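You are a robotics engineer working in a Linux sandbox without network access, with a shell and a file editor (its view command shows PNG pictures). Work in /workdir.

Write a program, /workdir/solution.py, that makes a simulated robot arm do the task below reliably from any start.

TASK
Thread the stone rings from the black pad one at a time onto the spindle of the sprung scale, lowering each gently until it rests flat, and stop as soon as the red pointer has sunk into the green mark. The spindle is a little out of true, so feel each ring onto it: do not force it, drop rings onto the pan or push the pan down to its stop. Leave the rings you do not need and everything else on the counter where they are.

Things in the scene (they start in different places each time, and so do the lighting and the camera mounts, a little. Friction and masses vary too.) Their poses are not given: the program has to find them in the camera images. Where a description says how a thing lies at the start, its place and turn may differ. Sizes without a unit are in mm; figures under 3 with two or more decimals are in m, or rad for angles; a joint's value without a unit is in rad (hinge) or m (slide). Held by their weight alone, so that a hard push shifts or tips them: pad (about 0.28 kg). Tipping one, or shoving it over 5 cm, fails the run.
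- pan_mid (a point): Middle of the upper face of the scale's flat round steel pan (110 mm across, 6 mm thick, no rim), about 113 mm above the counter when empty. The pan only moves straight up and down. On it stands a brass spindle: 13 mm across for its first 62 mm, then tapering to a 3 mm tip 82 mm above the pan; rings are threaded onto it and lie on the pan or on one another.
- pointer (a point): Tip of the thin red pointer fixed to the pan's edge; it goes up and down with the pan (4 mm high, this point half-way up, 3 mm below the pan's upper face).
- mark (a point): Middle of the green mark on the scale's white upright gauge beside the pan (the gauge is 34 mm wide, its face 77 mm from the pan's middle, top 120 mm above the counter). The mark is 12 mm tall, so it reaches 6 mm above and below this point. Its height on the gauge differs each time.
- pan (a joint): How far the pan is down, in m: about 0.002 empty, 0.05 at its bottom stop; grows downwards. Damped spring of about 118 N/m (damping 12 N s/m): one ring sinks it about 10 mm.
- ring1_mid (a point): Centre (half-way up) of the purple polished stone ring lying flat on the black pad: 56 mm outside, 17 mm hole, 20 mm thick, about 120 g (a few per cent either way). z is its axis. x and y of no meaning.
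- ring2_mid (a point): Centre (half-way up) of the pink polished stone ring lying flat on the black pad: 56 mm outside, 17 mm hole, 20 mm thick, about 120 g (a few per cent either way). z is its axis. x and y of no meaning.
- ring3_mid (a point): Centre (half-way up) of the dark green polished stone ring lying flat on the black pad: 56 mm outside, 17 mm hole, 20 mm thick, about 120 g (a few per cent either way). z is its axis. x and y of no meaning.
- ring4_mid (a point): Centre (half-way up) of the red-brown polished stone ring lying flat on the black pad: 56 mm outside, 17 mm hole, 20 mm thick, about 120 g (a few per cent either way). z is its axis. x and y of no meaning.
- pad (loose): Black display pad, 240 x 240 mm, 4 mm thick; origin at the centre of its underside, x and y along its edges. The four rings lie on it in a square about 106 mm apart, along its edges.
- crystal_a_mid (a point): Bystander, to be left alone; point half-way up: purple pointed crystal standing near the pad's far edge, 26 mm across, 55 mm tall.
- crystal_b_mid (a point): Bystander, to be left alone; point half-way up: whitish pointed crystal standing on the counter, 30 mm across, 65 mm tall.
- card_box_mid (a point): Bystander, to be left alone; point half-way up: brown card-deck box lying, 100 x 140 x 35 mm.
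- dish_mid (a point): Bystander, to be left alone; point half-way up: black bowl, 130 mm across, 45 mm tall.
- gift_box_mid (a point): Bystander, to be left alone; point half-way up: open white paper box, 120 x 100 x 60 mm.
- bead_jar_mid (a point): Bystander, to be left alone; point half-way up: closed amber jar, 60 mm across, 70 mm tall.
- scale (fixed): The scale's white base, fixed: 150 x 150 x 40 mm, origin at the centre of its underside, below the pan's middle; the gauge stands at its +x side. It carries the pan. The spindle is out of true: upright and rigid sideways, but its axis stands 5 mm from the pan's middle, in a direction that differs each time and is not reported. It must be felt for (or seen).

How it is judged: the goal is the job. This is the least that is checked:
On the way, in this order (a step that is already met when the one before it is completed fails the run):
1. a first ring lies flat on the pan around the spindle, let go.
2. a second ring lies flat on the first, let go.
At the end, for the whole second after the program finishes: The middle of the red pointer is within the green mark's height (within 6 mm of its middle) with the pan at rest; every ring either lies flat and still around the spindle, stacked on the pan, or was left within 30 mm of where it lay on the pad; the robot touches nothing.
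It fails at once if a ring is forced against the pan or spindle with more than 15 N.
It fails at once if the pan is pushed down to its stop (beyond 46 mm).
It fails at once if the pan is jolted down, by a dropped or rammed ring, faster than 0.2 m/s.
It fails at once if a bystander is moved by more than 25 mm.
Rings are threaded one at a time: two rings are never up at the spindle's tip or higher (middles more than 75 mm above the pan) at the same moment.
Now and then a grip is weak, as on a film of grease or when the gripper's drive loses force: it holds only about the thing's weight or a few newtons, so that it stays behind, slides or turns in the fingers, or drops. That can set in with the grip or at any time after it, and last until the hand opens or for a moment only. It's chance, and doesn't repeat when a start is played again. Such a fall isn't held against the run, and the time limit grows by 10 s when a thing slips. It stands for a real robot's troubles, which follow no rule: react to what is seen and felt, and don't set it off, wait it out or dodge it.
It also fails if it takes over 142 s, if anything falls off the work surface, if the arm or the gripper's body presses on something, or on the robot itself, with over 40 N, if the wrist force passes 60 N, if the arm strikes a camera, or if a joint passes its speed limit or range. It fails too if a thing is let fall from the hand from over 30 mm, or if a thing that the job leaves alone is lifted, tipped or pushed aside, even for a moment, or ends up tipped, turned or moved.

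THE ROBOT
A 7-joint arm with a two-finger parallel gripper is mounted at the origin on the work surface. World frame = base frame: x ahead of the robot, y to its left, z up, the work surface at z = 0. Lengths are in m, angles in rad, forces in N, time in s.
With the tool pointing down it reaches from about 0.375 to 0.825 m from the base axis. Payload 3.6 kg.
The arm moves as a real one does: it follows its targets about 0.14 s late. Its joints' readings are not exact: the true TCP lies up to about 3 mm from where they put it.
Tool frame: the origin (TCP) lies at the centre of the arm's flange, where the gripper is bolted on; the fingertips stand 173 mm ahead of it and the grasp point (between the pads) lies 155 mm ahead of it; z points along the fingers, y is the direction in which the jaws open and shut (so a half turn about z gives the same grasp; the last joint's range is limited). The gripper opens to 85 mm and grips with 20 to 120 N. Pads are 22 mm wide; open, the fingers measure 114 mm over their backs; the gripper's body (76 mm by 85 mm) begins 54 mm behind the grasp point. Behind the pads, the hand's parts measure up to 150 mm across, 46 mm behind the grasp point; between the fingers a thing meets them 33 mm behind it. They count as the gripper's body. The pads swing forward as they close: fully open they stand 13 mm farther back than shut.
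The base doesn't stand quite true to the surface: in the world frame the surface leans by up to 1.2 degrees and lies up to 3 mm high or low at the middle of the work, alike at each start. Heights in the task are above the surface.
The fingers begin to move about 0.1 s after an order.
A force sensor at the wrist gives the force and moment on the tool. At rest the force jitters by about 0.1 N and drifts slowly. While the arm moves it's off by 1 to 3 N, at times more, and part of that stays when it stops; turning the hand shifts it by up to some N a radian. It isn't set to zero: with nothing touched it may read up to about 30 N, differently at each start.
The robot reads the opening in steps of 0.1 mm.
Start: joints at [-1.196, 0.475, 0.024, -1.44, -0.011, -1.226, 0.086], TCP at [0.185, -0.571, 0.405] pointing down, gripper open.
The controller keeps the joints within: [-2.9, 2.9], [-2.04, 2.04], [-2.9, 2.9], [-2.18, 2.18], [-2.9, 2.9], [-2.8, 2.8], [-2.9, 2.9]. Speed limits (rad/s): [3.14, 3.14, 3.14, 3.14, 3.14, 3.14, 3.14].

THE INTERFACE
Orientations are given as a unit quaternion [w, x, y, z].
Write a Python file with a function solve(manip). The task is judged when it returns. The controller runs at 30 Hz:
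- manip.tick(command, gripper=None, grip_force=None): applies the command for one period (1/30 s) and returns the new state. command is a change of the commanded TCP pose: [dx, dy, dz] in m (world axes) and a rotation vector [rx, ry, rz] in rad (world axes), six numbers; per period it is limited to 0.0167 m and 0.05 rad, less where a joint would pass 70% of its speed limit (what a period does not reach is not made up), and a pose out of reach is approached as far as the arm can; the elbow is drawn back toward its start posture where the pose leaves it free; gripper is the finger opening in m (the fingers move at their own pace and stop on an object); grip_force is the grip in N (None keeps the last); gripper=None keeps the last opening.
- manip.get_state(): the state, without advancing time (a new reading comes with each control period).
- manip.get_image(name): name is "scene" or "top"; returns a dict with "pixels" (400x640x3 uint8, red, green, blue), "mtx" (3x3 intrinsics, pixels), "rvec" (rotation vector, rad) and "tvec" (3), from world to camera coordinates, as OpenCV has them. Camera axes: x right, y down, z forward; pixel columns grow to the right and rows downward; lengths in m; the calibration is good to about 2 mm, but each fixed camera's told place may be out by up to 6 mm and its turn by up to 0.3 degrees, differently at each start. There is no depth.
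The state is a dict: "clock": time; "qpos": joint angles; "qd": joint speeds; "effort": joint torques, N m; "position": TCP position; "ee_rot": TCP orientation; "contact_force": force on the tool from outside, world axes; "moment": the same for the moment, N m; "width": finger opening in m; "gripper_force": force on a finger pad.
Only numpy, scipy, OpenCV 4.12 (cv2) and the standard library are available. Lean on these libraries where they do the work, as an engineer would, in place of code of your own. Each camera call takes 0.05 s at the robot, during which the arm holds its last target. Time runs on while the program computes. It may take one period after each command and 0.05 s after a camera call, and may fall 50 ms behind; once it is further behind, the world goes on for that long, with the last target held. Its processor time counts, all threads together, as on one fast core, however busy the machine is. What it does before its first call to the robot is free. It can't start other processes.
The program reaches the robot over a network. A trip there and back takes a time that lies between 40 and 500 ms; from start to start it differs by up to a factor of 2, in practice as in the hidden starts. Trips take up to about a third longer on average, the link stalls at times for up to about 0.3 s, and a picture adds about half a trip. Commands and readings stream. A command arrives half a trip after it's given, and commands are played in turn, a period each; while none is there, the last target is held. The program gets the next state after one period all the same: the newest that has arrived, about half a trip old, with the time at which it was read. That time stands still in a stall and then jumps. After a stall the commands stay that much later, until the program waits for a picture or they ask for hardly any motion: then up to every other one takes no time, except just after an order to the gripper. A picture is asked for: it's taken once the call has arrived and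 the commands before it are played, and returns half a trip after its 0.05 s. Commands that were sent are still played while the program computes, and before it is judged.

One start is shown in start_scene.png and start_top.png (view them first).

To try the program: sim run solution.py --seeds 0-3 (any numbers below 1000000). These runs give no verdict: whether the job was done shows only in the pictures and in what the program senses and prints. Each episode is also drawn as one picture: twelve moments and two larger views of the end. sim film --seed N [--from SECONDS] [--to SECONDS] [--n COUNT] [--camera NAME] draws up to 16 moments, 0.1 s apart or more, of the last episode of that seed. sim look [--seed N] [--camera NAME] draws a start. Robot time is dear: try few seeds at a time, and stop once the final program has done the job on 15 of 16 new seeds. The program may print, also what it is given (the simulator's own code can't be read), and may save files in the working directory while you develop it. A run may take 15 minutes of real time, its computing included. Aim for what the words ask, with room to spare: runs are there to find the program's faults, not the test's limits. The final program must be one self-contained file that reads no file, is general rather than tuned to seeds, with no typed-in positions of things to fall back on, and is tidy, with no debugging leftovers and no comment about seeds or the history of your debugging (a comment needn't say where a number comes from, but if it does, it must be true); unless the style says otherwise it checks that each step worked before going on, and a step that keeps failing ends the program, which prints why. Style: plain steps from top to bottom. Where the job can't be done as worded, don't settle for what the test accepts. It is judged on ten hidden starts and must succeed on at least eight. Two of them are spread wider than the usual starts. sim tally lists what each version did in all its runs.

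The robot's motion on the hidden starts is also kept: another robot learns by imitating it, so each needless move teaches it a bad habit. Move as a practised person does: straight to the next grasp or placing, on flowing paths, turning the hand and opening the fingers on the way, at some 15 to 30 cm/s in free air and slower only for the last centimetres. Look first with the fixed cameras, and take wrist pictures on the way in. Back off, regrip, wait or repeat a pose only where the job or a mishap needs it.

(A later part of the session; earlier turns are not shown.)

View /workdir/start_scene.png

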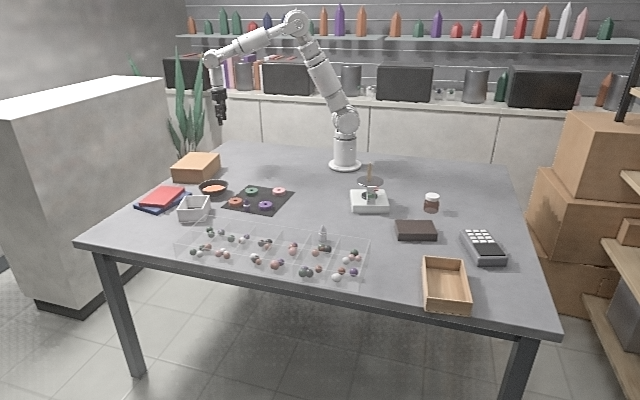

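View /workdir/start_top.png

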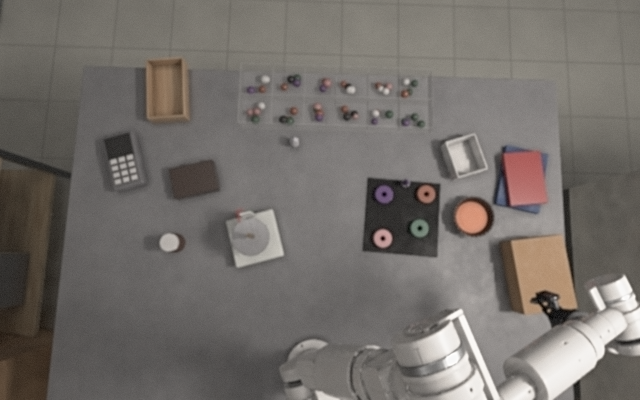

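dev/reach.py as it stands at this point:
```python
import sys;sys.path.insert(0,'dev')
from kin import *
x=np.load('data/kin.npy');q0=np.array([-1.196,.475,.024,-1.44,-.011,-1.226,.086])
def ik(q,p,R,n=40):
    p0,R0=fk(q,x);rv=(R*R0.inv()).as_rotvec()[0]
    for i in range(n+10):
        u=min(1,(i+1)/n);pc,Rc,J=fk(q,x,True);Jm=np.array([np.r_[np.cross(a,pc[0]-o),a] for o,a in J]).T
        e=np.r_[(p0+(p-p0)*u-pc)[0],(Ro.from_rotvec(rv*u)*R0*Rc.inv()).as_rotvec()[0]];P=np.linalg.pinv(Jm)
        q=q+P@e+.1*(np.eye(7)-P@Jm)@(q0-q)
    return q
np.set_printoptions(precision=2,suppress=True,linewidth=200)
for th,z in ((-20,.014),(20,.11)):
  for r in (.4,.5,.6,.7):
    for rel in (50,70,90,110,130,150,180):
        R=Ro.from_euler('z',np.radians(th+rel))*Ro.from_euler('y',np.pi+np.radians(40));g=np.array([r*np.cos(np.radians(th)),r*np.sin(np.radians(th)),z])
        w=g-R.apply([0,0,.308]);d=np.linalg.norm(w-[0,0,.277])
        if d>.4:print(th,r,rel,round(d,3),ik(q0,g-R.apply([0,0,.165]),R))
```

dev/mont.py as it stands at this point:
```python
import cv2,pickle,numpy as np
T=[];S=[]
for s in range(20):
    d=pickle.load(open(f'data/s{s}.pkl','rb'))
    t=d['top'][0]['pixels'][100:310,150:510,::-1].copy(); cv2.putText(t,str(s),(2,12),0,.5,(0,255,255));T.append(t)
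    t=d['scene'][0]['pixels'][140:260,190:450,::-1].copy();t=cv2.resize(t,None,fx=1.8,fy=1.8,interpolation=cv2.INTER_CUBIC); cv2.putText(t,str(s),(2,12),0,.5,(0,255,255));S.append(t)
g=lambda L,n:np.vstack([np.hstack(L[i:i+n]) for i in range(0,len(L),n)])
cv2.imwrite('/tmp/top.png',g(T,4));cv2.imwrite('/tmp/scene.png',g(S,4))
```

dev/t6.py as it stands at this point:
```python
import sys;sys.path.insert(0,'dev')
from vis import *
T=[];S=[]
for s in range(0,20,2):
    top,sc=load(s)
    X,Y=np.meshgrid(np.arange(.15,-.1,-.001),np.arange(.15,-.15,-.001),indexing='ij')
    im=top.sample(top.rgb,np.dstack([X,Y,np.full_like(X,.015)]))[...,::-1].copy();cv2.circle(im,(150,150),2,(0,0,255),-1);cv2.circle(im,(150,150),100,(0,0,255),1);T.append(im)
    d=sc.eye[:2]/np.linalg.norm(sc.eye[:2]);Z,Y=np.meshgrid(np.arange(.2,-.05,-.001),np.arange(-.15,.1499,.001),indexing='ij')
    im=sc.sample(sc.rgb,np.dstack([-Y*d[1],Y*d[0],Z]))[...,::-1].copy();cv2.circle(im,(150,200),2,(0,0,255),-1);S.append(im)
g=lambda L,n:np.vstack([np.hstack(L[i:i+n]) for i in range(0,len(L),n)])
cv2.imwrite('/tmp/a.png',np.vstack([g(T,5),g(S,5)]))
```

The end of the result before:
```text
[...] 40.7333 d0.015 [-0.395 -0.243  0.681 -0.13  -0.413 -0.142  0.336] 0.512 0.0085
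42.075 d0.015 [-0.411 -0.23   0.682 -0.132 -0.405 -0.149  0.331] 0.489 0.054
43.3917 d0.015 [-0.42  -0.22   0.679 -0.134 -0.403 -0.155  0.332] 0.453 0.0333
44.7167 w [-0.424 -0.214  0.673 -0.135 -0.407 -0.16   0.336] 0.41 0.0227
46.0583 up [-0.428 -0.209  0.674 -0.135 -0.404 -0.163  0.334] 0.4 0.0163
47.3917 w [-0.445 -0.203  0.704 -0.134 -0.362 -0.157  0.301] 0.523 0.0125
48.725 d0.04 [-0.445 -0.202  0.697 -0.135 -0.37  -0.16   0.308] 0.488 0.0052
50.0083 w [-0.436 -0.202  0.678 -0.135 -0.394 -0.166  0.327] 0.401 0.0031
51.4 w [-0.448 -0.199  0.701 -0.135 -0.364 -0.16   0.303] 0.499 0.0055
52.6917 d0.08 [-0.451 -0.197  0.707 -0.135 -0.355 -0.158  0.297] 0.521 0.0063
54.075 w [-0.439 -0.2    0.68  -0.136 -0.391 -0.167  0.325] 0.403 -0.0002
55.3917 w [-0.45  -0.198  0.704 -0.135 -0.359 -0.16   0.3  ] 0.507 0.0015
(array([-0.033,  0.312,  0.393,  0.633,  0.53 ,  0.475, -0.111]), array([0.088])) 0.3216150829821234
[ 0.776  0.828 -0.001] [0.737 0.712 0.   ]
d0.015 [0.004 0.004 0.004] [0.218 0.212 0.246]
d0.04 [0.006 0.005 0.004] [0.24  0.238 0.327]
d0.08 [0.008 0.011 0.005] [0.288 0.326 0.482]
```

```bash
cd /workdir; sed -i 's/@(q0-q)$/@((q0-q)*[0,1,1,1,1,1,0])/; s/\.1\*(np.eye/.2*(np.eye/; s/range(n+10)/range(n+30)/; s/-\[0,0,.277\]/-[0,0,.248]/; s/(.4,.5,.6,.7)/(.4,.45,.5,.6,.7)/' dev/reach.py; python3 dev/reach.py
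```

```text
-20 0.4 50 0.549 [ 0.11  0.82 -0.14 -1.84 -0.27 -1.11  2.79]
-20 0.4 70 0.503 [ 0.29  0.81 -0.24 -1.97 -0.39 -0.93  2.66]
-20 0.4 90 0.446 [ 0.52  0.84 -0.43 -2.11 -0.47 -0.66  2.51]
-20 0.45 50 0.597 [ 0.06  0.87 -0.12 -1.7  -0.28 -1.19  2.76]
-20 0.45 70 0.55 [ 0.22  0.85 -0.22 -1.84 -0.4  -1.    2.61]
-20 0.45 90 0.492 [ 0.42  0.85 -0.39 -2.   -0.5  -0.73  2.47]
-20 0.45 110 0.425 [ 0.72  1.02 -0.73 -2.11 -0.22 -0.34  2.01]
-20 0.5 50 0.645 [ 0.02  0.93 -0.1  -1.55 -0.3  -1.28  2.73]
-20 0.5 70 0.597 [ 0.17  0.89 -0.2  -1.7  -0.41 -1.07  2.56]
-20 0.5 90 0.538 [ 0.34  0.88 -0.35 -1.88 -0.52 -0.8   2.42]
-20 0.5 110 0.471 [ 0.61  1.   -0.68 -2.01 -0.33 -0.4   2.05]
-20 0.5 130 0.402 [ 0.72  1.09 -0.82 -2.11  0.16 -0.06  1.34]
-20 0.6 50 0.743 [-0.06  1.07 -0.06 -1.2  -0.33 -1.47  2.65]
-20 0.6 70 0.693 [ 0.07  1.01 -0.16 -1.39 -0.43 -1.23  2.47]
-20 0.6 90 0.632 [ 0.2   0.96 -0.28 -1.6  -0.53 -0.94  2.31]
-20 0.6 110 0.564 [ 0.39  0.99 -0.53 -1.78 -0.51 -0.56  2.09]
-20 0.6 130 0.496 [ 0.56  1.1  -0.79 -1.88 -0.02 -0.17  1.43]
-20 0.6 150 0.44 [ 0.44  0.97 -0.66 -2.    0.34  0.13  0.67]
-20 0.6 180 0.402 [-0.25  0.66  0.02 -2.2   0.2   0.42 -0.11]
-20 0.7 50 0.841 [-0.12  1.28  0.01 -0.7  -0.41 -1.74  2.55]
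-20 0.7 70 0.79 [-0.02  1.17 -0.11 -0.99 -0.45 -1.43  2.36]
-20 0.7 90 0.727 [ 0.09  1.08 -0.22 -1.27 -0.52 -1.1   2.19]
-20 0.7 110 0.659 [ 0.21  1.03 -0.38 -1.5  -0.58 -0.73  2.03]
-20 0.7 130 0.592 [ 0.38  1.1  -0.68 -1.65 -0.26 -0.31  1.55]
-20 0.7 150 0.538 [ 0.34  1.04 -0.66 -1.75  0.17 -0.01  0.79]
-20 0.7 180 0.502 [-0.25  0.74 -0.01 -1.92  0.22  0.23 -0.15]
20 0.4 50 0.557 [ 0.81  0.66 -0.14 -1.82 -0.27 -1.3   2.75]
20 0.4 70 0.513 [ 0.97  0.62 -0.22 -1.95 -0.4  -1.13  2.6 ]
20 0.4 90 0.457 [ 1.12  0.56 -0.3  -2.11 -0.57 -0.93  2.51]
20 0.45 50 0.605 [ 0.76  0.72 -0.12 -1.68 -0.29 -1.36  2.71]
20 0.45 70 0.559 [ 0.91  0.68 -0.21 -1.82 -0.41 -1.18  2.55]
20 0.45 90 0.501 [ 1.06  0.62 -0.3  -1.99 -0.56 -0.95  2.43]
20 0.45 110 0.436 [ 1.16  0.55 -0.37 -2.19 -0.82 -0.71  2.41]
20 0.5 50 0.653 [ 0.72  0.79 -0.11 -1.52 -0.3  -1.43  2.67]
20 0.5 70 0.605 [ 0.86  0.74 -0.2  -1.68 -0.41 -1.23  2.49]
20 0.5 90 0.547 [ 1.    0.68 -0.29 -1.86 -0.55 -0.99  2.36]
20 0.5 110 0.481 [ 1.12  0.63 -0.4  -2.06 -0.76 -0.71  2.29]
20 0.5 130 0.414 [ 0.87  0.46 -0.16 -2.31 -1.37 -0.6   2.51]
20 0.6 50 0.749 [ 0.64  0.95 -0.07 -1.17 -0.34 -1.61  2.6 ]
20 0.6 70 0.7 [ 0.77  0.88 -0.16 -1.37 -0.43 -1.37  2.39]
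20 0.6 90 0.639 [ 0.89  0.81 -0.26 -1.58 -0.53 -1.09  2.23]
20 0.6 110 0.572 [ 1.01  0.75 -0.4  -1.78 -0.65 -0.76  2.08]
20 0.6 130 0.506 [ 1.19  0.8  -0.68 -1.94 -0.6  -0.35  1.81]
20 0.6 150 0.451 [ 1.23  0.81 -0.8  -1.98  0.15 -0.05  0.77]
20 0.6 180 0.414 [ 0.52  0.45 -0.08 -2.15  0.26  0.15 -0.15]
20 0.7 50 0.847 [ 0.58  1.19 -0.   -0.66 -0.41 -1.86  2.49]
20 0.7 70 0.796 [ 0.68  1.06 -0.12 -0.96 -0.45 -1.55  2.29]
20 0.7 90 0.734 [ 0.78  0.96 -0.22 -1.24 -0.52 -1.23  2.11]
20 0.7 110 0.666 [ 0.88  0.87 -0.33 -1.49 -0.59 -0.88  1.94]
20 0.7 130 0.601 [ 1.02  0.88 -0.58 -1.66 -0.49 -0.47  1.62]
20 0.7 150 0.547 [ 1.06  0.87 -0.69 -1.75 -0.02 -0.16  0.89]
20 0.7 180 0.511 [ 0.52  0.58 -0.11 -1.88  0.22  0.02 -0.13]
```

```bash
cd /workdir; cat > solution.py <<'E'
"""Thread stone rings onto the spindle of a sprung scale until its pointer is in the green mark.

The hand holds each ring level but leans to one side: held from straight above, the spindle would
meet the palm before the ring is down, and the top camera could not see the ring in the fingers.

Places are in the counter's frame (z = height above the counter), in metres. A pose of the hand is
[x, y, z, heading, lean]: the centre of the ring it holds or would hold, the direction it leans
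to, and the angle of that lean.
"""
import itertools

import cv2
import numpy as np
from scipy import ndimage
from scipy.interpolate import BSpline
from scipy.optimize import least_squares
from scipy.spatial import ConvexHull
from scipy.spatial.transform import Rotation

# The robot's mounting: the counter's frame in the robot's, and the top rim of the base flange.
COUNTER_TURN = Rotation.from_rotvec([-0.0082, 0.003, 0.0])
COUNTER_ORIGIN = np.array([0.0, 0.0, -0.0009])
FLANGE_RADIUS, FLANGE_HEIGHT = 0.0845, 0.016

# Sizes of the things.
RING_RADIUS, HOLE_RADIUS, RING_THICK = 0.028, 0.0085, 0.020
PAD_THICK = 0.004
BASE_HALF, BASE_HEIGHT = 0.075, 0.040
PAN_RADIUS, PAN_HEIGHT = 0.055, 0.113
SPINDLE_LENGTH, TAPER_LENGTH, SPINDLE_OFFSET = 0.082, 0.020, 0.005
SINK_PER_RING = 0.010

# The hand.
LEAN = np.radians(40)
RING_IN_HAND = np.array([-0.0056, 0.0, 0.1653])   # tool frame; keeps the fingers 4 mm off the ground
WRIST_IN_HAND, WRIST_RADIUS = np.array([0.0, 0.0, -0.143]), 0.085
SHOULDER = np.array([0.0, 0.0, 0.248])
OPEN, SHUT, GRIP_FORCE = 0.076, 0.046, 40.0       # SHUT leaves room for the spindle if a ring slips out
HAND_BOXES = np.array([                           # tool frame, mm: least and greatest (|x|, |y|, z)
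    [[-12, 38, 130], [12, 53, 169]],              # fingers
    [[-14, 30, 115], [14, 64, 138]],              # their links
    [[-20, -75, 85], [20, 75, 122]],              # knuckles
    [[-42, -44, -100], [42, 44, 101]],            # body and last link
]) / 1000

PERIOD = 1 / 30
UP = np.array([0.0, 0.0, 1.0])
CHROMA_BLUR = 1.93                                # pixels; the cameras blur colour more than brightness


class Stop(Exception):
    """The job cannot go on."""


class RingLost(Exception):
    """The ring is not in the fingers."""


# ---------------------------------------------------------------------------------------- shapes

def turn(angle):
    return Rotation.from_euler("z", angle)


def arc(radius, z, start=0.0, end=360.0, count=48):
    angles = np.radians(np.linspace(start, end, count))
    return np.c_[radius * np.cos(angles), radius * np.sin(angles), np.full(count, z)]


def corners(xs, ys, zs):
    """Corners of a box or a rectangle whose coordinates are given in mm."""
    return np.array(list(itertools.product(xs, ys, zs))) / 1000


def base_edges():
    side = np.linspace([BASE_HALF, -0.068, BASE_HEIGHT], [BASE_HALF, 0.068, BASE_HEIGHT], 30)
    return [turn(k * np.pi / 2).apply(side) for k in range(4)]


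def bearing(vector):
    return np.arctan2(vector[1], vector[0])


def gap_xy(a, b):
    return np.linalg.norm((np.asarray(a) - b)[..., :2], axis=-1)


# --------------------------------------------------------------------------------------- pictures

CELL = 0.003
MAP_X, MAP_Y = np.meshgrid(np.arange(0.2, 0.9, CELL), np.arange(-0.6, 0.6, CELL), indexing="ij")
MAP_XY = np.dstack([MAP_X, MAP_Y])


def blur(image, sigma):
    return cv2.GaussianBlur(image, (0, 0), sigma)


def disc(radius):
    return cv2.getStructuringElement(cv2.MORPH_ELLIPSE, (2 * radius + 1,) * 2)


def hoop(radius):
    return disc(radius) - np.pad(disc(radius - 1), 1)


def best_place(score):
    return MAP_XY[np.unravel_index(np.argmax(score), score.shape)]


class View:
    """One picture, with the projection from the counter's frame into it."""

    def __init__(self, shot, shift=(0.0, 0.0)):
        ycc = cv2.cvtColor(shot["pixels"].astype(np.float32), cv2.COLOR_RGB2YCrCb)
        self.luma, self.chroma = ycc[..., 0].copy(), ycc[..., 1:] - 0.5
        self.soft_luma = blur(self.luma, 1.7)
        self.hue = self.chroma / (self.soft_luma[..., None] + 10)    # (red, blue), free of shading
        rot = Rotation.from_rotvec(np.ravel(shot["rvec"]))
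        self.matrix = shot["mtx"] @ np.c_[(rot * COUNTER_TURN).as_matrix(),
                                          rot.apply(COUNTER_ORIGIN) + np.ravel(shot["tvec"])]
        self.eye = -np.linalg.solve(self.matrix[:, :3], self.matrix[:, 3])
        self.shift = np.asarray(shift)                               # correction of the camera's aim, pixels

    def project(self, points):
        ray = points @ self.matrix[:, :3].T + self.matrix[:, 3]
        return ray[..., :2] / ray[..., 2:] + self.shift

    def slide(self, point, z):
        """The point at height z on the line of sight through the given point."""
        return self.eye + (point - self.eye) * (z - self.eye[2]) / (point[2] - self.eye[2])

    def plan(self, image, z):
        """The image redrawn on the map, for things at height z."""
        pixels = self.project(np.dstack([MAP_XY, np.full_like(MAP_X, z)])).astype(np.float32)
        return cv2.remap(image, pixels, None, cv2.INTER_LINEAR, borderMode=cv2.BORDER_REPLICATE)

    def edge_scores(self, curves, shifts, image=None):
        """How well the curves lie on edges of the image, for each shift in pixels."""
        image = self.luma if image is None else image
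        total = 0.0
        for curve in curves:
            pixels = self.project(curve)
            along = np.gradient(pixels, axis=0)
            across = 0.7 * along[:, ::-1] * [1, -1] / np.linalg.norm(along, axis=1, keepdims=True)
            left, right = (cv2.remap(image, (pixels + side + shifts[:, None]).astype(np.float32),
                                     None, cv2.INTER_CUBIC) for side in (across, -across))
            total = total + np.sqrt(np.linalg.norm(np.atleast_3d(left - right), axis=2) + 4).sum(1)
        return total

    def edge_shift(self, curves, reach, image=None):
        """The shift in pixels, up to reach, that lays the curves best on edges of the image."""
        shift = np.zeros(2)
        for steps in (np.arange(-reach, reach + 0.01, 0.5), np.arange(-0.5, 0.51, 0.05)):
            shifts = shift + np.array(list(itertools.product(steps, steps)))
            shift = shifts[np.argmax(self.edge_scores(curves, shifts, image))]
        return shift

    def snap(self, centre, curves, reach, image=None):
        """Move a centre horizontally until the curves around it lie on edges of the image."""
        shift = self.edge_shift([centre + curve for curve in curves], reach, image)
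        ray = np.linalg.solve(self.matrix[:, :3], [*(self.project(centre) - self.shift + shift), 1])
        return self.slide(self.eye + ray, centre[2])


class Patch:
    """A window of a picture, in which drawn shapes are compared with what is seen."""
    FINE = 3

    def __init__(self, view, points, margin):
        self.view = view
        pixels = view.project(points)
        u0, v0 = np.floor(pixels.min(0)).astype(int) - margin
        u1, v1 = np.ceil(pixels.max(0)).astype(int) + margin + 1
        self.window, self.size = np.s_[v0:v1, u0:u1], (u1 - u0, v1 - v0)
        v, u = (np.mgrid[v0 * self.FINE:v1 * self.FINE, u0 * self.FINE:u1 * self.FINE] + 0.5) / self.FINE - 0.5
        self.samples = np.stack([u, v, np.ones_like(u)])
        self.ramps = list(np.mgrid[:v1 - v0, :u1 - u0] / (v1 - v0)) + [np.ones(self.size[::-1])]

    def draw(self, shapes):
        """The share of each pixel that each convex shape covers; earlier shapes hide later ones."""
        free, layers = 1.0, []
        for shape in shapes:
            sides = ConvexHull(self.view.project(shape), qhull_options="QJ").equations
            cover = np.clip(0.5 - self.FINE * np.tensordot(sides, self.samples, 1).max(0), 0, 1)
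            layers.append(cv2.resize(cover * free, self.size, interpolation=cv2.INTER_AREA))
            free = free * (1 - cover)
        return layers

    def misfit(self, image, layers, mask=np.s_[:]):
        """What is left of the image once each layer has been given its best colour."""
        basis = np.column_stack([layer.ravel() for layer in layers])[mask]
        seen = image[self.window].reshape(len(layers[0].ravel()), -1)[mask]
        colours = np.linalg.solve(basis.T @ basis + 1e-4 * np.eye(len(layers)), basis.T @ seen)
        return (basis @ colours - seen).ravel()


def refine(misfit, start):
    return least_squares(misfit, start, method="lm", x_scale=0.001, ftol=1e-3, max_nfev=60).x


# ------------------------------------------------------------------------------ finding the things

def aim_at_robot_base(top):
    """Take out the top camera's error of mounting: the robot's flange is known to be at the origin."""
    rim = COUNTER_TURN.inv().apply(arc(FLANGE_RADIUS, FLANGE_HEIGHT, -22, 68))
    top.shift = top.edge_shift([rim], 4.5)


def spot_spindle(top, scene):
    """Roughly: a yellow spot from above with a red one near it, and a yellow bar from the front."""
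    yellow = top.hue @ np.float32([1, -1])
    spot = top.plan(yellow - cv2.dilate(yellow, hoop(10)), PAN_HEIGHT + 0.04)
    red = top.hue @ np.float32([1, 0.5])
    red = top.plan(red - cv2.dilate(red, hoop(9)), PAN_HEIGHT)
    pointer = cv2.dilate(red, disc(32) - np.pad(disc(20), 12))
    yellow = scene.hue @ np.float32([1, -1])
    bar = cv2.dilate(yellow - cv2.dilate(yellow, np.uint8([[1] + [0] * 11 + [1]])), np.ones((5, 9), np.uint8))
    bar = np.min([scene.plan(bar, PAN_HEIGHT + dz) for dz in (0.02, 0.04, 0.06)], axis=0)
    score = np.prod(np.clip([spot, pointer, bar], 0, 0.1), axis=0) ** (1 / 3)
    if score.max() < 0.03:
        raise Stop("cannot see the scale")
    return np.r_[best_place(score * (1 + spot)), PAN_HEIGHT]


class Scale:
    """Where the scale and its spindle stand, and how many rings are on it."""

    def __init__(self, top, scene):
        rough = spot_spindle(top, scene)
        shape = np.vstack([arc(0.0065, 0, count=13), arc(0.0065, SPINDLE_LENGTH - TAPER_LENGTH, count=13),
                           arc(0.0015, SPINDLE_LENGTH, count=7)])
        patch = Patch(top, rough + shape, 5)

        def misfit(xy):
            layer, = patch.draw([shape + [*xy, PAN_HEIGHT]])
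            return patch.misfit(top.hue, [blur(layer, CHROMA_BLUR)] + patch.ramps)

        seen = refine(misfit, rough[:2])
        self.middle = top.snap(np.r_[seen, PAN_HEIGHT - 0.001], [arc(PAN_RADIUS, 0, count=90)], 3.5) * [1, 1, 0]
        offset = seen - self.middle[:2]
        self.spindle = self.middle[:2] + offset * SPINDLE_OFFSET / np.linalg.norm(offset)

        # The base's edges give its turn up to a quarter; the red pointer tells which side is the front.
        def edge_score(yaw):
            return top.edge_scores([turn(yaw).apply(edge) + self.middle for edge in edges], np.zeros((1, 2)))[0]

        def redness(yaw):
            u, v = top.project(turn(yaw).apply([0.075, 0.02, PAN_HEIGHT]) + self.middle)
            return top.hue[round(v), round(u), 0]

        edges = base_edges()
        yaw = max(np.radians(np.arange(-45, 45, 3)), key=edge_score)
        yaw = max(yaw + np.radians(np.arange(-2, 2.1, 0.5)), key=edge_score)
        self.turn = turn(max(yaw + np.arange(4) * np.pi / 2, key=redness))
        self.rings = 0

    def place(self, points):
        return self.turn.apply(points) + self.middle

    @property
    def pan(self):
        return PAN_HEIGHT - SINK_PER_RING * self.rings

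    @property
    def tip(self):
        return self.pan + SPINDLE_LENGTH

    @property
    def stack(self):
        return self.pan + RING_THICK * self.rings

    def outline(self):
        """Points on the scale, for the hand to keep clear of."""
        gauge = self.place(corners([69, 77], [-17, 0, 17], [60, 80, 100, 120]))
        spindle = np.vstack([arc(0.0065, z, count=5) for z in np.arange(self.tip, self.pan, -0.02)])
        return np.vstack([self.place(np.vstack(base_edges())[::2]), self.place(arc(PAN_RADIUS, self.pan)),
                          gauge, spindle + [*self.spindle, 0]])


class Gauge:
    """Reads how far the pointer stands above the middle of the mark, by fitting a drawing of the gauge."""

    def __init__(self, scene, scale):
        self.scale = scale
        sides = [np.linspace([0.077, y, 0.045], [0.077, y, 0.118], 20) for y in (-0.017, 0.017)]
        scene.shift = scene.edge_shift([scale.place(edge) for edge in base_edges() + sides], 5.5)
        self.sideways = np.cross(UP, scene.eye - scale.middle)
        self.sideways /= np.linalg.norm(self.sideways)
        misfit = self.misfit_in(scene)
        empty = PAN_HEIGHT - 0.003
        start = min(([0.0, 0.0, empty, mark] for mark in np.arange(0.066, 0.1, 0.003)),
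                    key=lambda fit: np.sum(misfit(fit) ** 2))
        self.fit = refine(misfit, start)
        self.empty_gap = self.fit[2] - self.fit[3]

    def misfit_in(self, scene):
        patch = Patch(scene, self.scale.place(corners([55, 87], [-17, 21], [62, 120])), 4)
        face, = patch.draw([self.scale.place(corners([76], [-13, 13], [60, 123]))])
        on_face = face.ravel() > 0.5

        def misfit(fit):
            side, rise, pointer, mark = fit
            low, high = 1000 * pointer - 2, 1000 * pointer + 2
            band = [1000 * mark - 6, 1000 * mark + 6]
            shapes = [corners([87], [3, 21], [low, high]), corners([83, 87], [3, 21], [high]),
                      corners([52, 87], [17, 21], [high]), corners([52, 87], [17, 21], [low, high]),
                      corners([80.7], [-17.5, 11.5], band), corners([75.7, 80.7], [-17.5, 11.5], band),
                      corners([75.7], [-17, 17], [40, 120]), corners([68.5, 75.7], [-17, 17], [120]),
                      corners([68.5, 75.7], [-17, 17], [40, 120])]
            layers = patch.draw([self.scale.place(shape) + side * self.sideways + rise * UP for shape in shapes])
            tip, tip_top, arm_top, arm, green, green_top, front, top, flank = layers
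            coloured = [tip + tip_top, arm + arm_top, green, green_top, front + top + flank]
            colour = patch.misfit(scene.chroma, [blur(layer, CHROMA_BLUR) for layer in coloured]
                                  + [scene.soft_luma[patch.window], patch.ramps[2]])
            shaded = [tip, tip_top + arm_top, green, green_top, front, top, flank, 1 - sum(layers)]
            light = patch.misfit(scene.luma, [1.6 * blur(layer, 0.6) - 0.6 * blur(layer, 1.1) for layer in shaded]
                                 + patch.ramps[::2], on_face)
            return np.r_[colour / 1.5, light / 8, 700 * side, 700 * rise]

        return misfit

    def sunk(self, scene):
        """How far the pointer has sunk since the pan was empty."""
        misfit = self.misfit_in(scene)

        def misfit_at(sink):
            return misfit(self.fit - [0, 0, sink[0], 0])

        start = min(np.arange(0, 0.046, 0.003), key=lambda sink: np.sum(misfit_at([sink]) ** 2))
        return refine(misfit_at, [start + 1e-4])[0]


def snap_ring(top, centre, reach):
    """A ring's centre, sharpened by the edges of its upper face."""
    image = np.dstack([top.luma, 3 * top.chroma])
    rims = [arc(RING_RADIUS, 0, count=60), arc(HOLE_RADIUS, 0, count=30)]
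    return top.snap(centre + UP * RING_THICK / 2, rims, reach, image) - UP * RING_THICK / 2


def ring_match(image):
    """How much each place of a map looks like a bright ring on a dark ground."""
    radius = CELL * np.hypot(*np.mgrid[-12:13, -12:13])
    pattern = blur(np.float32((radius > HOLE_RADIUS) & (radius < RING_RADIUS)), 1)
    return cv2.matchTemplate(np.pad(image, 12, mode="edge"), pattern, cv2.TM_CCOEFF_NORMED)


def find_pad(top):
    """The pad's cells on the map: the dark region that is nearest to it in size and most nearly square."""
    luma = top.plan(top.soft_luma, PAD_THICK)
    dark = cv2.morphologyEx(np.uint8(luma < 0.58 * np.median(luma)), cv2.MORPH_OPEN, disc(2))
    square = np.pad(np.float32(disc(38)), 20, constant_values=0)
    middle = best_place(cv2.filter2D(np.float32(ndimage.binary_fill_holes(dark)), -1, square))
    shifts = MAP_XY - middle

    def cells(yaw):
        return np.abs(shifts @ turn(yaw).as_matrix()[:2, :2]).max(-1) < 0.12

    return max(map(cells, np.radians(np.arange(0, 90, 3))), key=lambda pad: dark[pad].sum())


class Ring:
    def __init__(self, top, centre):
        self.home = self.centre = centre
        u, v = np.round(top.project(centre + arc(0.018, RING_THICK / 2))).astype(int).T
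        self.hue = np.median(top.hue[v, u], axis=0)


def find_rings(top, pad):
    face = PAD_THICK + RING_THICK
    score = ring_match(top.plan(top.luma, face)) * pad
    rings = []
    while len(rings) < 4 and score.max() > 0.7:
        place = best_place(score)
        score[gap_xy(MAP_XY, place) < 2 * RING_RADIUS - 0.005] = 0
        rings.append(Ring(top, snap_ring(top, np.r_[place, face - RING_THICK / 2], 1.5)))
    if len(rings) < 2:
        raise Stop("cannot see the rings on the pad")
    return rings


def find_bystanders(top, pad, rings, scale):
    """Points on everything else that stands about, each thing taken to be as tall as the crystals."""
    light = np.log(blur(top.luma, 0.8) + 25)
    edges = top.plan(cv2.morphologyEx(light, cv2.MORPH_GRADIENT, disc(1)), 0.04) > 0.12
    edges &= ~ndimage.binary_dilation(pad, iterations=7)
    edges &= gap_xy(MAP_XY, top.slide(scale.middle + UP * 0.07, 0.04)[:2]) > 0.125
    blue = cv2.morphologyEx(top.hue[..., 1].copy(), cv2.MORPH_TOPHAT, disc(10))
    purple = (top.plan(blue, 0.035) > 0.05) & ndimage.binary_dilation(pad, iterations=8)
    for ring in rings:
        purple &= gap_xy(MAP_XY, ring.centre[:2]) > RING_RADIUS + 0.012
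    places = MAP_XY[::2, ::2][(edges | ndimage.binary_dilation(purple))[::2, ::2]]
    return np.vstack([np.c_[places, np.full(len(places), z)] for z in (0.02, 0.04, 0.06)])


def find_held_ring(top, ring, expected):
    """The centre of the ring in the fingers, or None if it is not seen near the expected place."""
    score = ring_match(likeness(top, ring, expected[2] + RING_THICK / 2))
    score[gap_xy(MAP_XY, expected[:2]) > 0.02] = 0
    return snap_ring(top, np.r_[best_place(score), expected[2]], 2) if score.max() > 0.5 else None


def likeness(top, ring, z):
    """A map of how closely each place has the ring's colour."""
    miss = np.linalg.norm(top.hue - ring.hue, axis=2) / np.linalg.norm(ring.hue)
    return top.plan(np.exp(-(miss / 0.5) ** 2), z)


# ---------------------------------------------------------------------------------------- the arm

def hand_rotation(heading, lean):
    return Rotation.from_euler("ZY", [heading, np.pi + lean])


class Arm:
    """Moves the hand, and keeps its commanded pose and what it last sensed."""

    def __init__(self, manip):
        self.manip = manip
        self.state = manip.tick(np.zeros(6))
        self.pose = self.tcp = self.rotation = None
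        self.velocity = np.zeros(5)
        self.opening = None
        self.holding = False

    def sensed_rotation(self):
        return Rotation.from_quat(self.state["ee_rot"], scalar_first=True)

    def sensed_place(self):
        centre = self.state["position"] + self.sensed_rotation().apply(RING_IN_HAND)
        return COUNTER_TURN.inv().apply(centre - COUNTER_ORIGIN)

    def take_bearings(self):
        """Make the commanded pose the sensed one; the arm must be at rest."""
        self.tcp, self.rotation = np.array(self.state["position"]), self.sensed_rotation()
        jaws, back = (COUNTER_TURN.inv() * self.rotation).apply([[0, 1, 0], [0, 0, -1]])
        heading = bearing(np.cross(jaws, UP))
        self.pose = np.r_[self.sensed_place(), heading, np.arcsin(turn(-heading).apply(back)[0])]

    def look(self, camera, shift=(0.0, 0.0)):
        view = View(self.manip.get_image(camera), shift)
        self.state = self.manip.get_state()
        return view

    def step(self, pose):
        rotation = COUNTER_TURN * hand_rotation(*pose[3:])
        tcp = COUNTER_TURN.apply(pose[:3]) + COUNTER_ORIGIN - rotation.apply(RING_IN_HAND)
        command = np.r_[tcp - self.tcp, (rotation * self.rotation.inv()).as_rotvec()]
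        self.state = self.manip.tick(command, self.opening, GRIP_FORCE)
        self.velocity = (pose - self.pose) / PERIOD
        self.pose, self.tcp, self.rotation = np.array(pose), tcp, rotation
        if self.holding and not self.has_ring():
            self.holding = False
            raise RingLost

    def has_ring(self):
        return abs(self.state["width"] - 2 * RING_RADIUS) < 0.005

    def wait(self, seconds, until=lambda: False):
        for _ in range(round(seconds / PERIOD)):
            if until():
                break
            self.step(self.pose)

    def glide(self, *places, heading=None, speed=0.3, ease_in=0.8, ease_out=0.35):
        """Follow a smooth curve that the places steer and that ends at the last, turning the hand on the way."""
        points = np.vstack([self.pose[:3], *places])
        order = min(3, len(points) - 1)
        knots = np.r_[np.zeros(order), np.linspace(0, 1, len(points) - order + 1), np.ones(order)]
        curve = BSpline(knots, points, order)(np.linspace(0, 1, 300))
        run = np.r_[0, np.cumsum(np.linalg.norm(np.diff(curve, axis=0), axis=1))]
        mid = (run[1:] + run[:-1]) / 2
        pace = np.minimum(speed, np.sqrt(2 * np.minimum(ease_in * mid, ease_out * (run[-1] - mid))) + 1e-6)
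        times = np.r_[0, np.cumsum(np.diff(run) / pace)]
        first, last = self.pose[3:], np.array([self.pose[3] if heading is None else heading, LEAN])
        duration = max(times[-1], np.abs(last - first).max() / 0.6, PERIOD)
        for part in np.linspace(0, 1, int(np.ceil(duration / PERIOD)) + 1)[1:]:
            place = [np.interp(part * times[-1], times, axis) for axis in curve.T]
            turned = np.clip((part - 0.15) / 0.62, 0, 1)
            self.step(np.r_[place, first + (last - first) * turned ** 2 * (3 - 2 * turned)])

    def brake(self):
        for velocity in np.linspace(self.velocity, np.zeros(5), 7)[1:]:
            self.step(self.pose + velocity * PERIOD)

    def wrench(self):
        return np.r_[self.state["contact_force"], self.state["moment"]]


class Feel:
    """The force on the held ring since this was made, in the counter's frame.

    Across the fingers it is taken from the moment, which is far steadier than the force reading.
    """

    def __init__(self, arm):
        self.arm, self.zero, self.count = arm, arm.wrench(), 1
        self.lever = arm.sensed_rotation().apply(RING_IN_HAND)
        self.along = 0.0

    def tare(self):
        self.count += 1
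        self.zero += (self.arm.wrench() - self.zero) / self.count

    def read(self):
        """Returns the force and the size of its well measured part."""
        force, moment = np.split(self.arm.wrench() - self.zero, 2)
        square = self.lever @ self.lever
        across = np.cross(moment, self.lever) / square
        self.along += 0.25 * (force @ self.lever / square - self.along)
        return COUNTER_TURN.inv().apply(across + self.along * self.lever), np.linalg.norm(across)


# --------------------------------------------------------------------------------- choosing a grasp

def headings_at(centre):
    """The directions to lean in that keep the elbow and the wrist well inside their ranges."""
    headings = bearing(centre) + np.radians(np.arange(50, 141, 5))
    wrists = [centre + hand_rotation(heading, LEAN).apply(WRIST_IN_HAND - RING_IN_HAND) for heading in headings]
    reach = np.linalg.norm(np.array(wrists) - SHOULDER, axis=1)
    return headings[(reach > 0.475) & (reach < 0.82)]


def clearance(centre, heading, obstacles):
    """The least distance from the open hand to the obstacle points."""
    local = hand_rotation(heading, LEAN).inv().apply(obstacles - centre) + RING_IN_HAND
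    local[:, :2] = np.abs(local[:, :2])
    outside = np.maximum(HAND_BOXES[:, :1] - local, local - HAND_BOXES[:, 1:])
    to_boxes = np.linalg.norm(np.maximum(outside, 0), axis=2) + np.minimum(outside.max(2), 0)
    return min(to_boxes.min(), np.linalg.norm(local - WRIST_IN_HAND, axis=1).min() - WRIST_RADIUS)


def threading_heading(scale, heading):
    """The heading at the spindle: as little turned from the given one as the arm and the top camera allow."""
    centre = np.r_[scale.spindle, PAN_HEIGHT]
    options = headings_at(centre)
    if not len(options):
        raise Stop("the spindle is out of reach")
    wanted = np.clip(heading, bearing(centre) + np.radians(65), bearing(centre) + np.radians(105))
    return np.clip(wanted, options[0], options[-1])


def choose_grasp(candidates, rings, scale, bystanders):
    """The ring and heading with room for the hand, the shortest way to go and the least turning."""
    options = []
    for ring in candidates:
        others = [other.centre + arc(RING_RADIUS, z, count=24) for other in rings if other is not ring
                  for z in (0, RING_THICK / 2)]
        obstacles = np.vstack([scale.outline(), bystanders[gap_xy(bystanders, ring.centre) < 0.15], *others])
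        for heading in headings_at(ring.centre):
            room = clearance(ring.centre, heading, obstacles)
            cost = (100 * max(0.012 - room, 0) + gap_xy(ring.centre, scale.middle)
                    + 0.2 * abs(threading_heading(scale, heading) - heading))
            options.append((cost, room, ring, heading))
    if not options:
        raise Stop("no ring is within reach")
    _, room, ring, heading = min(options, key=lambda option: option[0])
    return ring, heading, room


# --------------------------------------------------------------------------------------- the steps

def at_height(place, z):
    return np.r_[place[:2], z]


def pick(arm, scale, ring, heading):
    """Come down on the ring and grip it."""
    arm.opening = OPEN
    here, goal = arm.pose[:3], ring.centre
    via = []
    if gap_xy(here, scale.middle) < 0.03:      # up off the spindle first
        via = [at_height(here, scale.tip + 0.03), at_height(0.8 * here + 0.2 * goal, scale.tip + 0.05)]
    height = max(goal[2] + 0.06, min(here[2] + 0.1, goal[2] + 0.16))
    arm.glide(*via, at_height(goal, height), goal + UP * 0.06, goal, heading=heading)
    arm.wait(0.1)
    arm.opening = SHUT
    arm.wait(1.5, until=lambda: arm.has_ring() and arm.state["gripper_force"] > 0.5 * GRIP_FORCE)
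    if not arm.has_ring():
        raise RingLost
    arm.holding = True


def carry(arm, scale, target):
    """Lift the ring and bring it to just above the spindle's tip."""
    here, goal = arm.pose[:3], at_height(target, scale.tip + RING_THICK / 2 + 0.015)
    arm.glide(here + UP * 0.08, at_height(0.85 * here + 0.15 * goal, goal[2] + 0.01),
              at_height(0.1 * here + 0.9 * goal, goal[2] + 0.025), goal,
              heading=threading_heading(scale, arm.pose[3]))
    arm.wait(0.2)


def line_up(arm, scale, ring, shift):
    """Where the hand must be for the ring, as the top camera sees it in the fingers, to be over the spindle."""
    top = arm.look("top", shift)
    seen = find_held_ring(top, ring, arm.pose[:3])
    arm.wait(PERIOD)
    return None if seen is None else arm.sensed_place()[:2] + scale.spindle - seen[:2]


def thread(arm, scale, target):
    """Feel the ring down the spindle until the pan carries it. Returns whether it got there.

    What is felt arrives about half a second late. So on the taper the hand is never sent far below the
    last place known to be free, and it gives way by less than the hole's play from where a push was felt.
    """
    lead, give = 0.014, 0.0015
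    touch = scale.tip + RING_THICK / 2                       # heights of the ring's centre
    landing = scale.stack + RING_THICK / 2
    rest = landing - 0.8 * SINK_PER_RING
    feel = Feel(arm)
    free, speed, stuck = touch, 0.0, 0.0
    while stuck < 4.0:
        place = arm.sensed_place()
        if place[2] > touch + 0.004:
            feel.tare()
        force, firm = feel.read()
        sideways = np.linalg.norm(force[:2])
        on_taper = place[2] > touch - TAPER_LENGTH - 0.003
        pushed = firm > 0.35 or np.linalg.norm(force) > 1.2
        if pushed and sideways > 0.5 and place[2] > landing + 0.002:
            target = place[:2] + give * force[:2] / sideways
        if not pushed:
            free = min(free, place[2])
        floor = max(rest, free - lead) if free > touch - TAPER_LENGTH - 0.002 else rest
        aside = target - arm.pose[:2]
        if place[2] > touch and np.linalg.norm(aside) > 0.002:
            floor = touch + 0.004
        left = max(arm.pose[2] - floor, 0)
        limit = 0.035 if arm.pose[2] < landing + 0.008 else 0.08
        speed = min(speed + 0.4 * PERIOD, max(limit, speed - 0.3 * PERIOD), np.sqrt(0.4 * left), left / PERIOD)
        aside *= min(0.35, 0.03 * PERIOD / (np.linalg.norm(aside) + 1e-9))
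        arm.step(arm.pose + np.r_[aside, -speed * PERIOD, 0, 0])
        stuck += PERIOD * (speed < 0.002)
        if arm.pose[2] < rest + 1e-4 and place[2] < landing - 0.003:
            return True
    return False


def release(arm):
    arm.holding, arm.opening = False, OPEN
    arm.wait(0.35)


def run(manip):
    arm = Arm(manip)
    top, scene = arm.look("top"), arm.look("scene")
    arm.take_bearings()
    aim_at_robot_base(top)
    scale = Scale(top, scene)
    gauge = Gauge(scene, scale)
    pad = find_pad(top)
    rings = find_rings(top, pad)
    bystanders = find_bystanders(top, pad, rings, scale)
    gap = gauge.empty_gap
    print(f"the pointer stands {1000 * gap:.1f} mm above the middle of the mark")

    target = scale.spindle
    while gap > SINK_PER_RING / 2:
        ring, heading, room = choose_grasp(rings, rings, scale, bystanders)
        pick(arm, scale, ring, heading)
        carry(arm, scale, target)
        target = line_up(arm, scale, ring, top.shift)
        if target is None or not thread(arm, scale, target):
            raise Stop("the ring does not go onto the spindle")
        target = arm.pose[:2]
        release(arm)
        rings.remove(ring)
        scale.rings += 1
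        sunk = gauge.sunk(arm.look("scene", scene.shift))
        gap = gauge.empty_gap - SINK_PER_RING * scale.rings
        print(f"ring {scale.rings} is on; the pointer has sunk {1000 * sunk:.1f} mm")
    arm.glide(at_height(arm.pose, scale.tip + 0.04))


def solve(manip):
    try:
        run(manip)
    except Stop as reason:
        print("stopped:", reason)
E
cat > dev/off.py <<'E'
import sys,pickle,time,glob;sys.path.insert(0,'.')
from solution import *
cv2.setNumThreads(1)
np.set_printoptions(precision=1,suppress=True,linewidth=200)
ims=[];G=[]
for f in sys.argv[1:] or [f'data/s{s}.pkl' for s in range(20)]:
    d=pickle.load(open(f,'rb'));T=[time.process_time()];tk=lambda:T.append(time.process_time())
    top,scene=View(d['top'][0]),View(d['scene'][0]);aim_at_robot_base(top);tk()
    scale=Scale(top,scene);tk();gauge=Gauge(scene,scale);tk();pad=find_pad(top);tk();rings=find_rings(top,pad);by=find_bystanders(top,pad,rings,scale);tk()
    im=cv2.resize(d['top'][0]['pixels'][...,::-1],None,fx=2,fy=2,interpolation=cv2.INTER_CUBIC);px=lambda p:np.round(top.project(p)*2+.5).astype(np.int32)
    for p in px(by[by[:,2]==.04]):cv2.circle(im,p,1,(0,0,255))
    for p in px(scale.outline()):cv2.circle(im,p,0,(255,0,0))
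    for p in px(np.c_[MAP_XY[pad&~ndimage.binary_erosion(pad)],np.full((pad&~ndimage.binary_erosion(pad)).sum(),.004)]):cv2.circle(im,p,0,(0,255,255))
    txt=''
    for k in range(3):
        r,h,room=choose_grasp(rings,rings,scale,by);rings.remove(r);txt+=f' [{np.degrees(h):.0f}>{np.degrees(threading_heading(scale,h)):.0f} {room*1e3:.0f}]'
        cv2.line(im,px(r.centre),px(r.centre+turn(h).apply([.06,0,0])),(0,255,0));cv2.putText(im,str(k),px(r.centre),0,.6,(0,255,0));scale.rings+=1
        if k==0:tk()
    print(f,top.shift,scene.shift,gauge.fit*1e3,round(gauge.empty_gap*1e3,1),len(rings)+3,txt,np.diff(T)*1e3);G.append(gauge.empty_gap*1e3)
    ims.append(im[200:600,340:1000])
print(np.sort(G))
while len(ims)%3:ims.append(ims[0]*0)
g=lambda L,n:np.vstack([np.hstack(L[i:i+n]) for i in range(0,len(L),n)])
cv2.imwrite('/tmp/a.png',g(ims[:12],3))
if len(ims)>12:cv2.imwrite('/tmp/b.png',g(ims[12:24],3))
E
OMP_NUM_THREADS=1 python3 dev/off.py
```

View /tmp/a.png

```text
data/s0.pkl [-1.1 -1.4] [ 2.1 -1.7] [  0.8   0.7 109.8  87.9] 21.9 4  [76>76 15] [79>79 17] [75>75 24] [ 36.5  99.1 131.6 156.1 131.2  56.9]
data/s1.pkl [-2.9  1.5] [0.1 1.8] [ -1.3  -0.1 110.7  82. ] 28.7 4  [79>79 31] [79>79 60] [73>78 32] [ 21.7  77.9 102.8 168.2 107.3  49.3]
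data/s2.pkl [-0.5 -2.3] [1.7 2.1] [  0.2   0.3 112.4  83.5] 28.8 4  [46>74 16] [78>78 19] [52>74 2] [ 16.7  82.6 108.1 161.7 106.7  51.4]
data/s3.pkl [ 1.3 -0.4] [-1.1  1.3] [  0.4   1.  109.5  86.4] 23.0 4  [94>94 14] [26>93 15] [44>93 12] [ 18.9  95.1  99.7 165.3 102.1  53.5]
data/s4.pkl [-0.3  1. ] [ 0.9 -1.2] [ -0.4  -0.1 109.4  89.5] 19.9 4  [86>86 21] [74>85 31] [87>87 30] [ 15.8  83.5 105.5 168.6 118.   52.1]
data/s5.pkl [-0.9  0.2] [1.1 0.2] [ -1.    1.6 111.5  83.8] 27.6 4  [88>88 31] [89>89 14] [50>86 14] [ 17.1  84.1 168.2 156.2 109.8  51.2]
data/s6.pkl [1.6 0.8] [-1.4  0.9] [ -0.9   2.2 109.4  87.2] 22.2 4  [86>86 22] [86>86 15] [60>86 77] [ 17.9  83.4 201.8 166.7 125.3  38.8]
data/s7.pkl [ 1.3 -0.2] [ 1.2 -0.1] [ -0.8   1.3 110.6  78.7] 31.9 4  [102>102 16] [85>99 52] [74>99 15] [ 17.4  75.3 135.8 171.2 110.7  52.1]
data/s8.pkl [ 0.5 -0. ] [-6.  -5.2] [  0.2  -0.1 118.4  89.5] 28.9 4  [80>80 13] [70>80 46] [40>80 13] [ 17.2  96.2 129.2 164.1 107.7  47.5]
data/s9.pkl [-1.2 -2.3] [-4.  -0.9] [-18.7   2.1 124.   85.8] 38.1 4  [107>100 13] [89>89 78] [92>92 14] [ 16.9  80.7 338.4 159.5 125.3  49.9]
data/s10.pkl [-0.6  0.2] [2.9 1.4] [  0.    0.8 111.7  88.9] 22.9 4  [83>83 37] [84>84 63] [76>82 11] [ 16.4  77.9 140.2 149.7  96.9  39.2]
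data/s11.pkl [0.8 2.6] [-1.4 -0.4] [ -0.4  -0.6 112.7  81. ] 31.7 4  [57>78 13] [78>78 69] [82>82 19] [ 19.8  93.7 172.9 169.2 108.9  52.1]
data/s12.pkl [-1.2 -0.8] [5.5 5.5] [ -5.4  -1.  123.7  83.8] 39.9 4  [83>106 16] [91>106 37] [68>106 12] [ 18.9  86.7 191.9 156.7 100.9  34.3]
data/s13.pkl [-1.  -1.5] [-5.5 -5.5] [ 21.   -0.5 110.2 105. ] 5.2 4  [77>90 12] [83>90 14] [71>90 65] [ 20.2  60.  189.1 138.1  89.2  35.1]
data/s14.pkl [-0.7  0.4] [-0.9  0.7] [  3.2   1.6 108.7  88.4] 20.2 4  [69>93 16] [95>95 41] [67>93 12] [ 17.7  89.2 122.6 157.9 102.4  39.6]
data/s15.pkl [-0.6  0.1] [1.4 0.9] [ -1.3  -1.5 111.2  89.1] 22.1 4  [82>82 16] [76>81 65] [86>86 15] [ 20.2  95.1 156.7 141.6 102.8  35.5]
data/s16.pkl [1.8 0.9] [1.6 2.2] [  0.   -0.1 111.3  91.7] 19.6 4  [86>91 13] [76>91 68] [37>91 12] [ 18.8  57.7 110.7 162.2 110.4  48.6]
data/s17.pkl [-2.1  2.2] [0.4 1.6] [ -1.7   1.2 111.6  84.8] 26.8 4  [91>91 14] [71>85 65] [66>85 13] [ 16.6  80.7 148.6 176.8 124.8  50.9]
data/s18.pkl [-0.6 -0.9] [2.3 3. ] [ -0.2   0.5 111.2  88.4] 22.8 4  [73>90 19] [109>109 10] [59>90 12] [ 20.3  72.4 131.2 147.3  90.6  29.5]
data/s19.pkl [-1.  -1.9] [-2.  -5.7] [ -0.8   1.7 104.9  80.7] 24.1 4  [104>106 35] [102>106 62] [95>106 33] [ 21.   79.7 194.6 125.  105.5  58.4]
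[ 5.2 19.6 19.9 20.2 21.9 22.1 22.2 22.8 22.9 23.  24.1 26.8 27.6 28.7 28.8 28.9 31.7 31.9 38.1 39.9]
```

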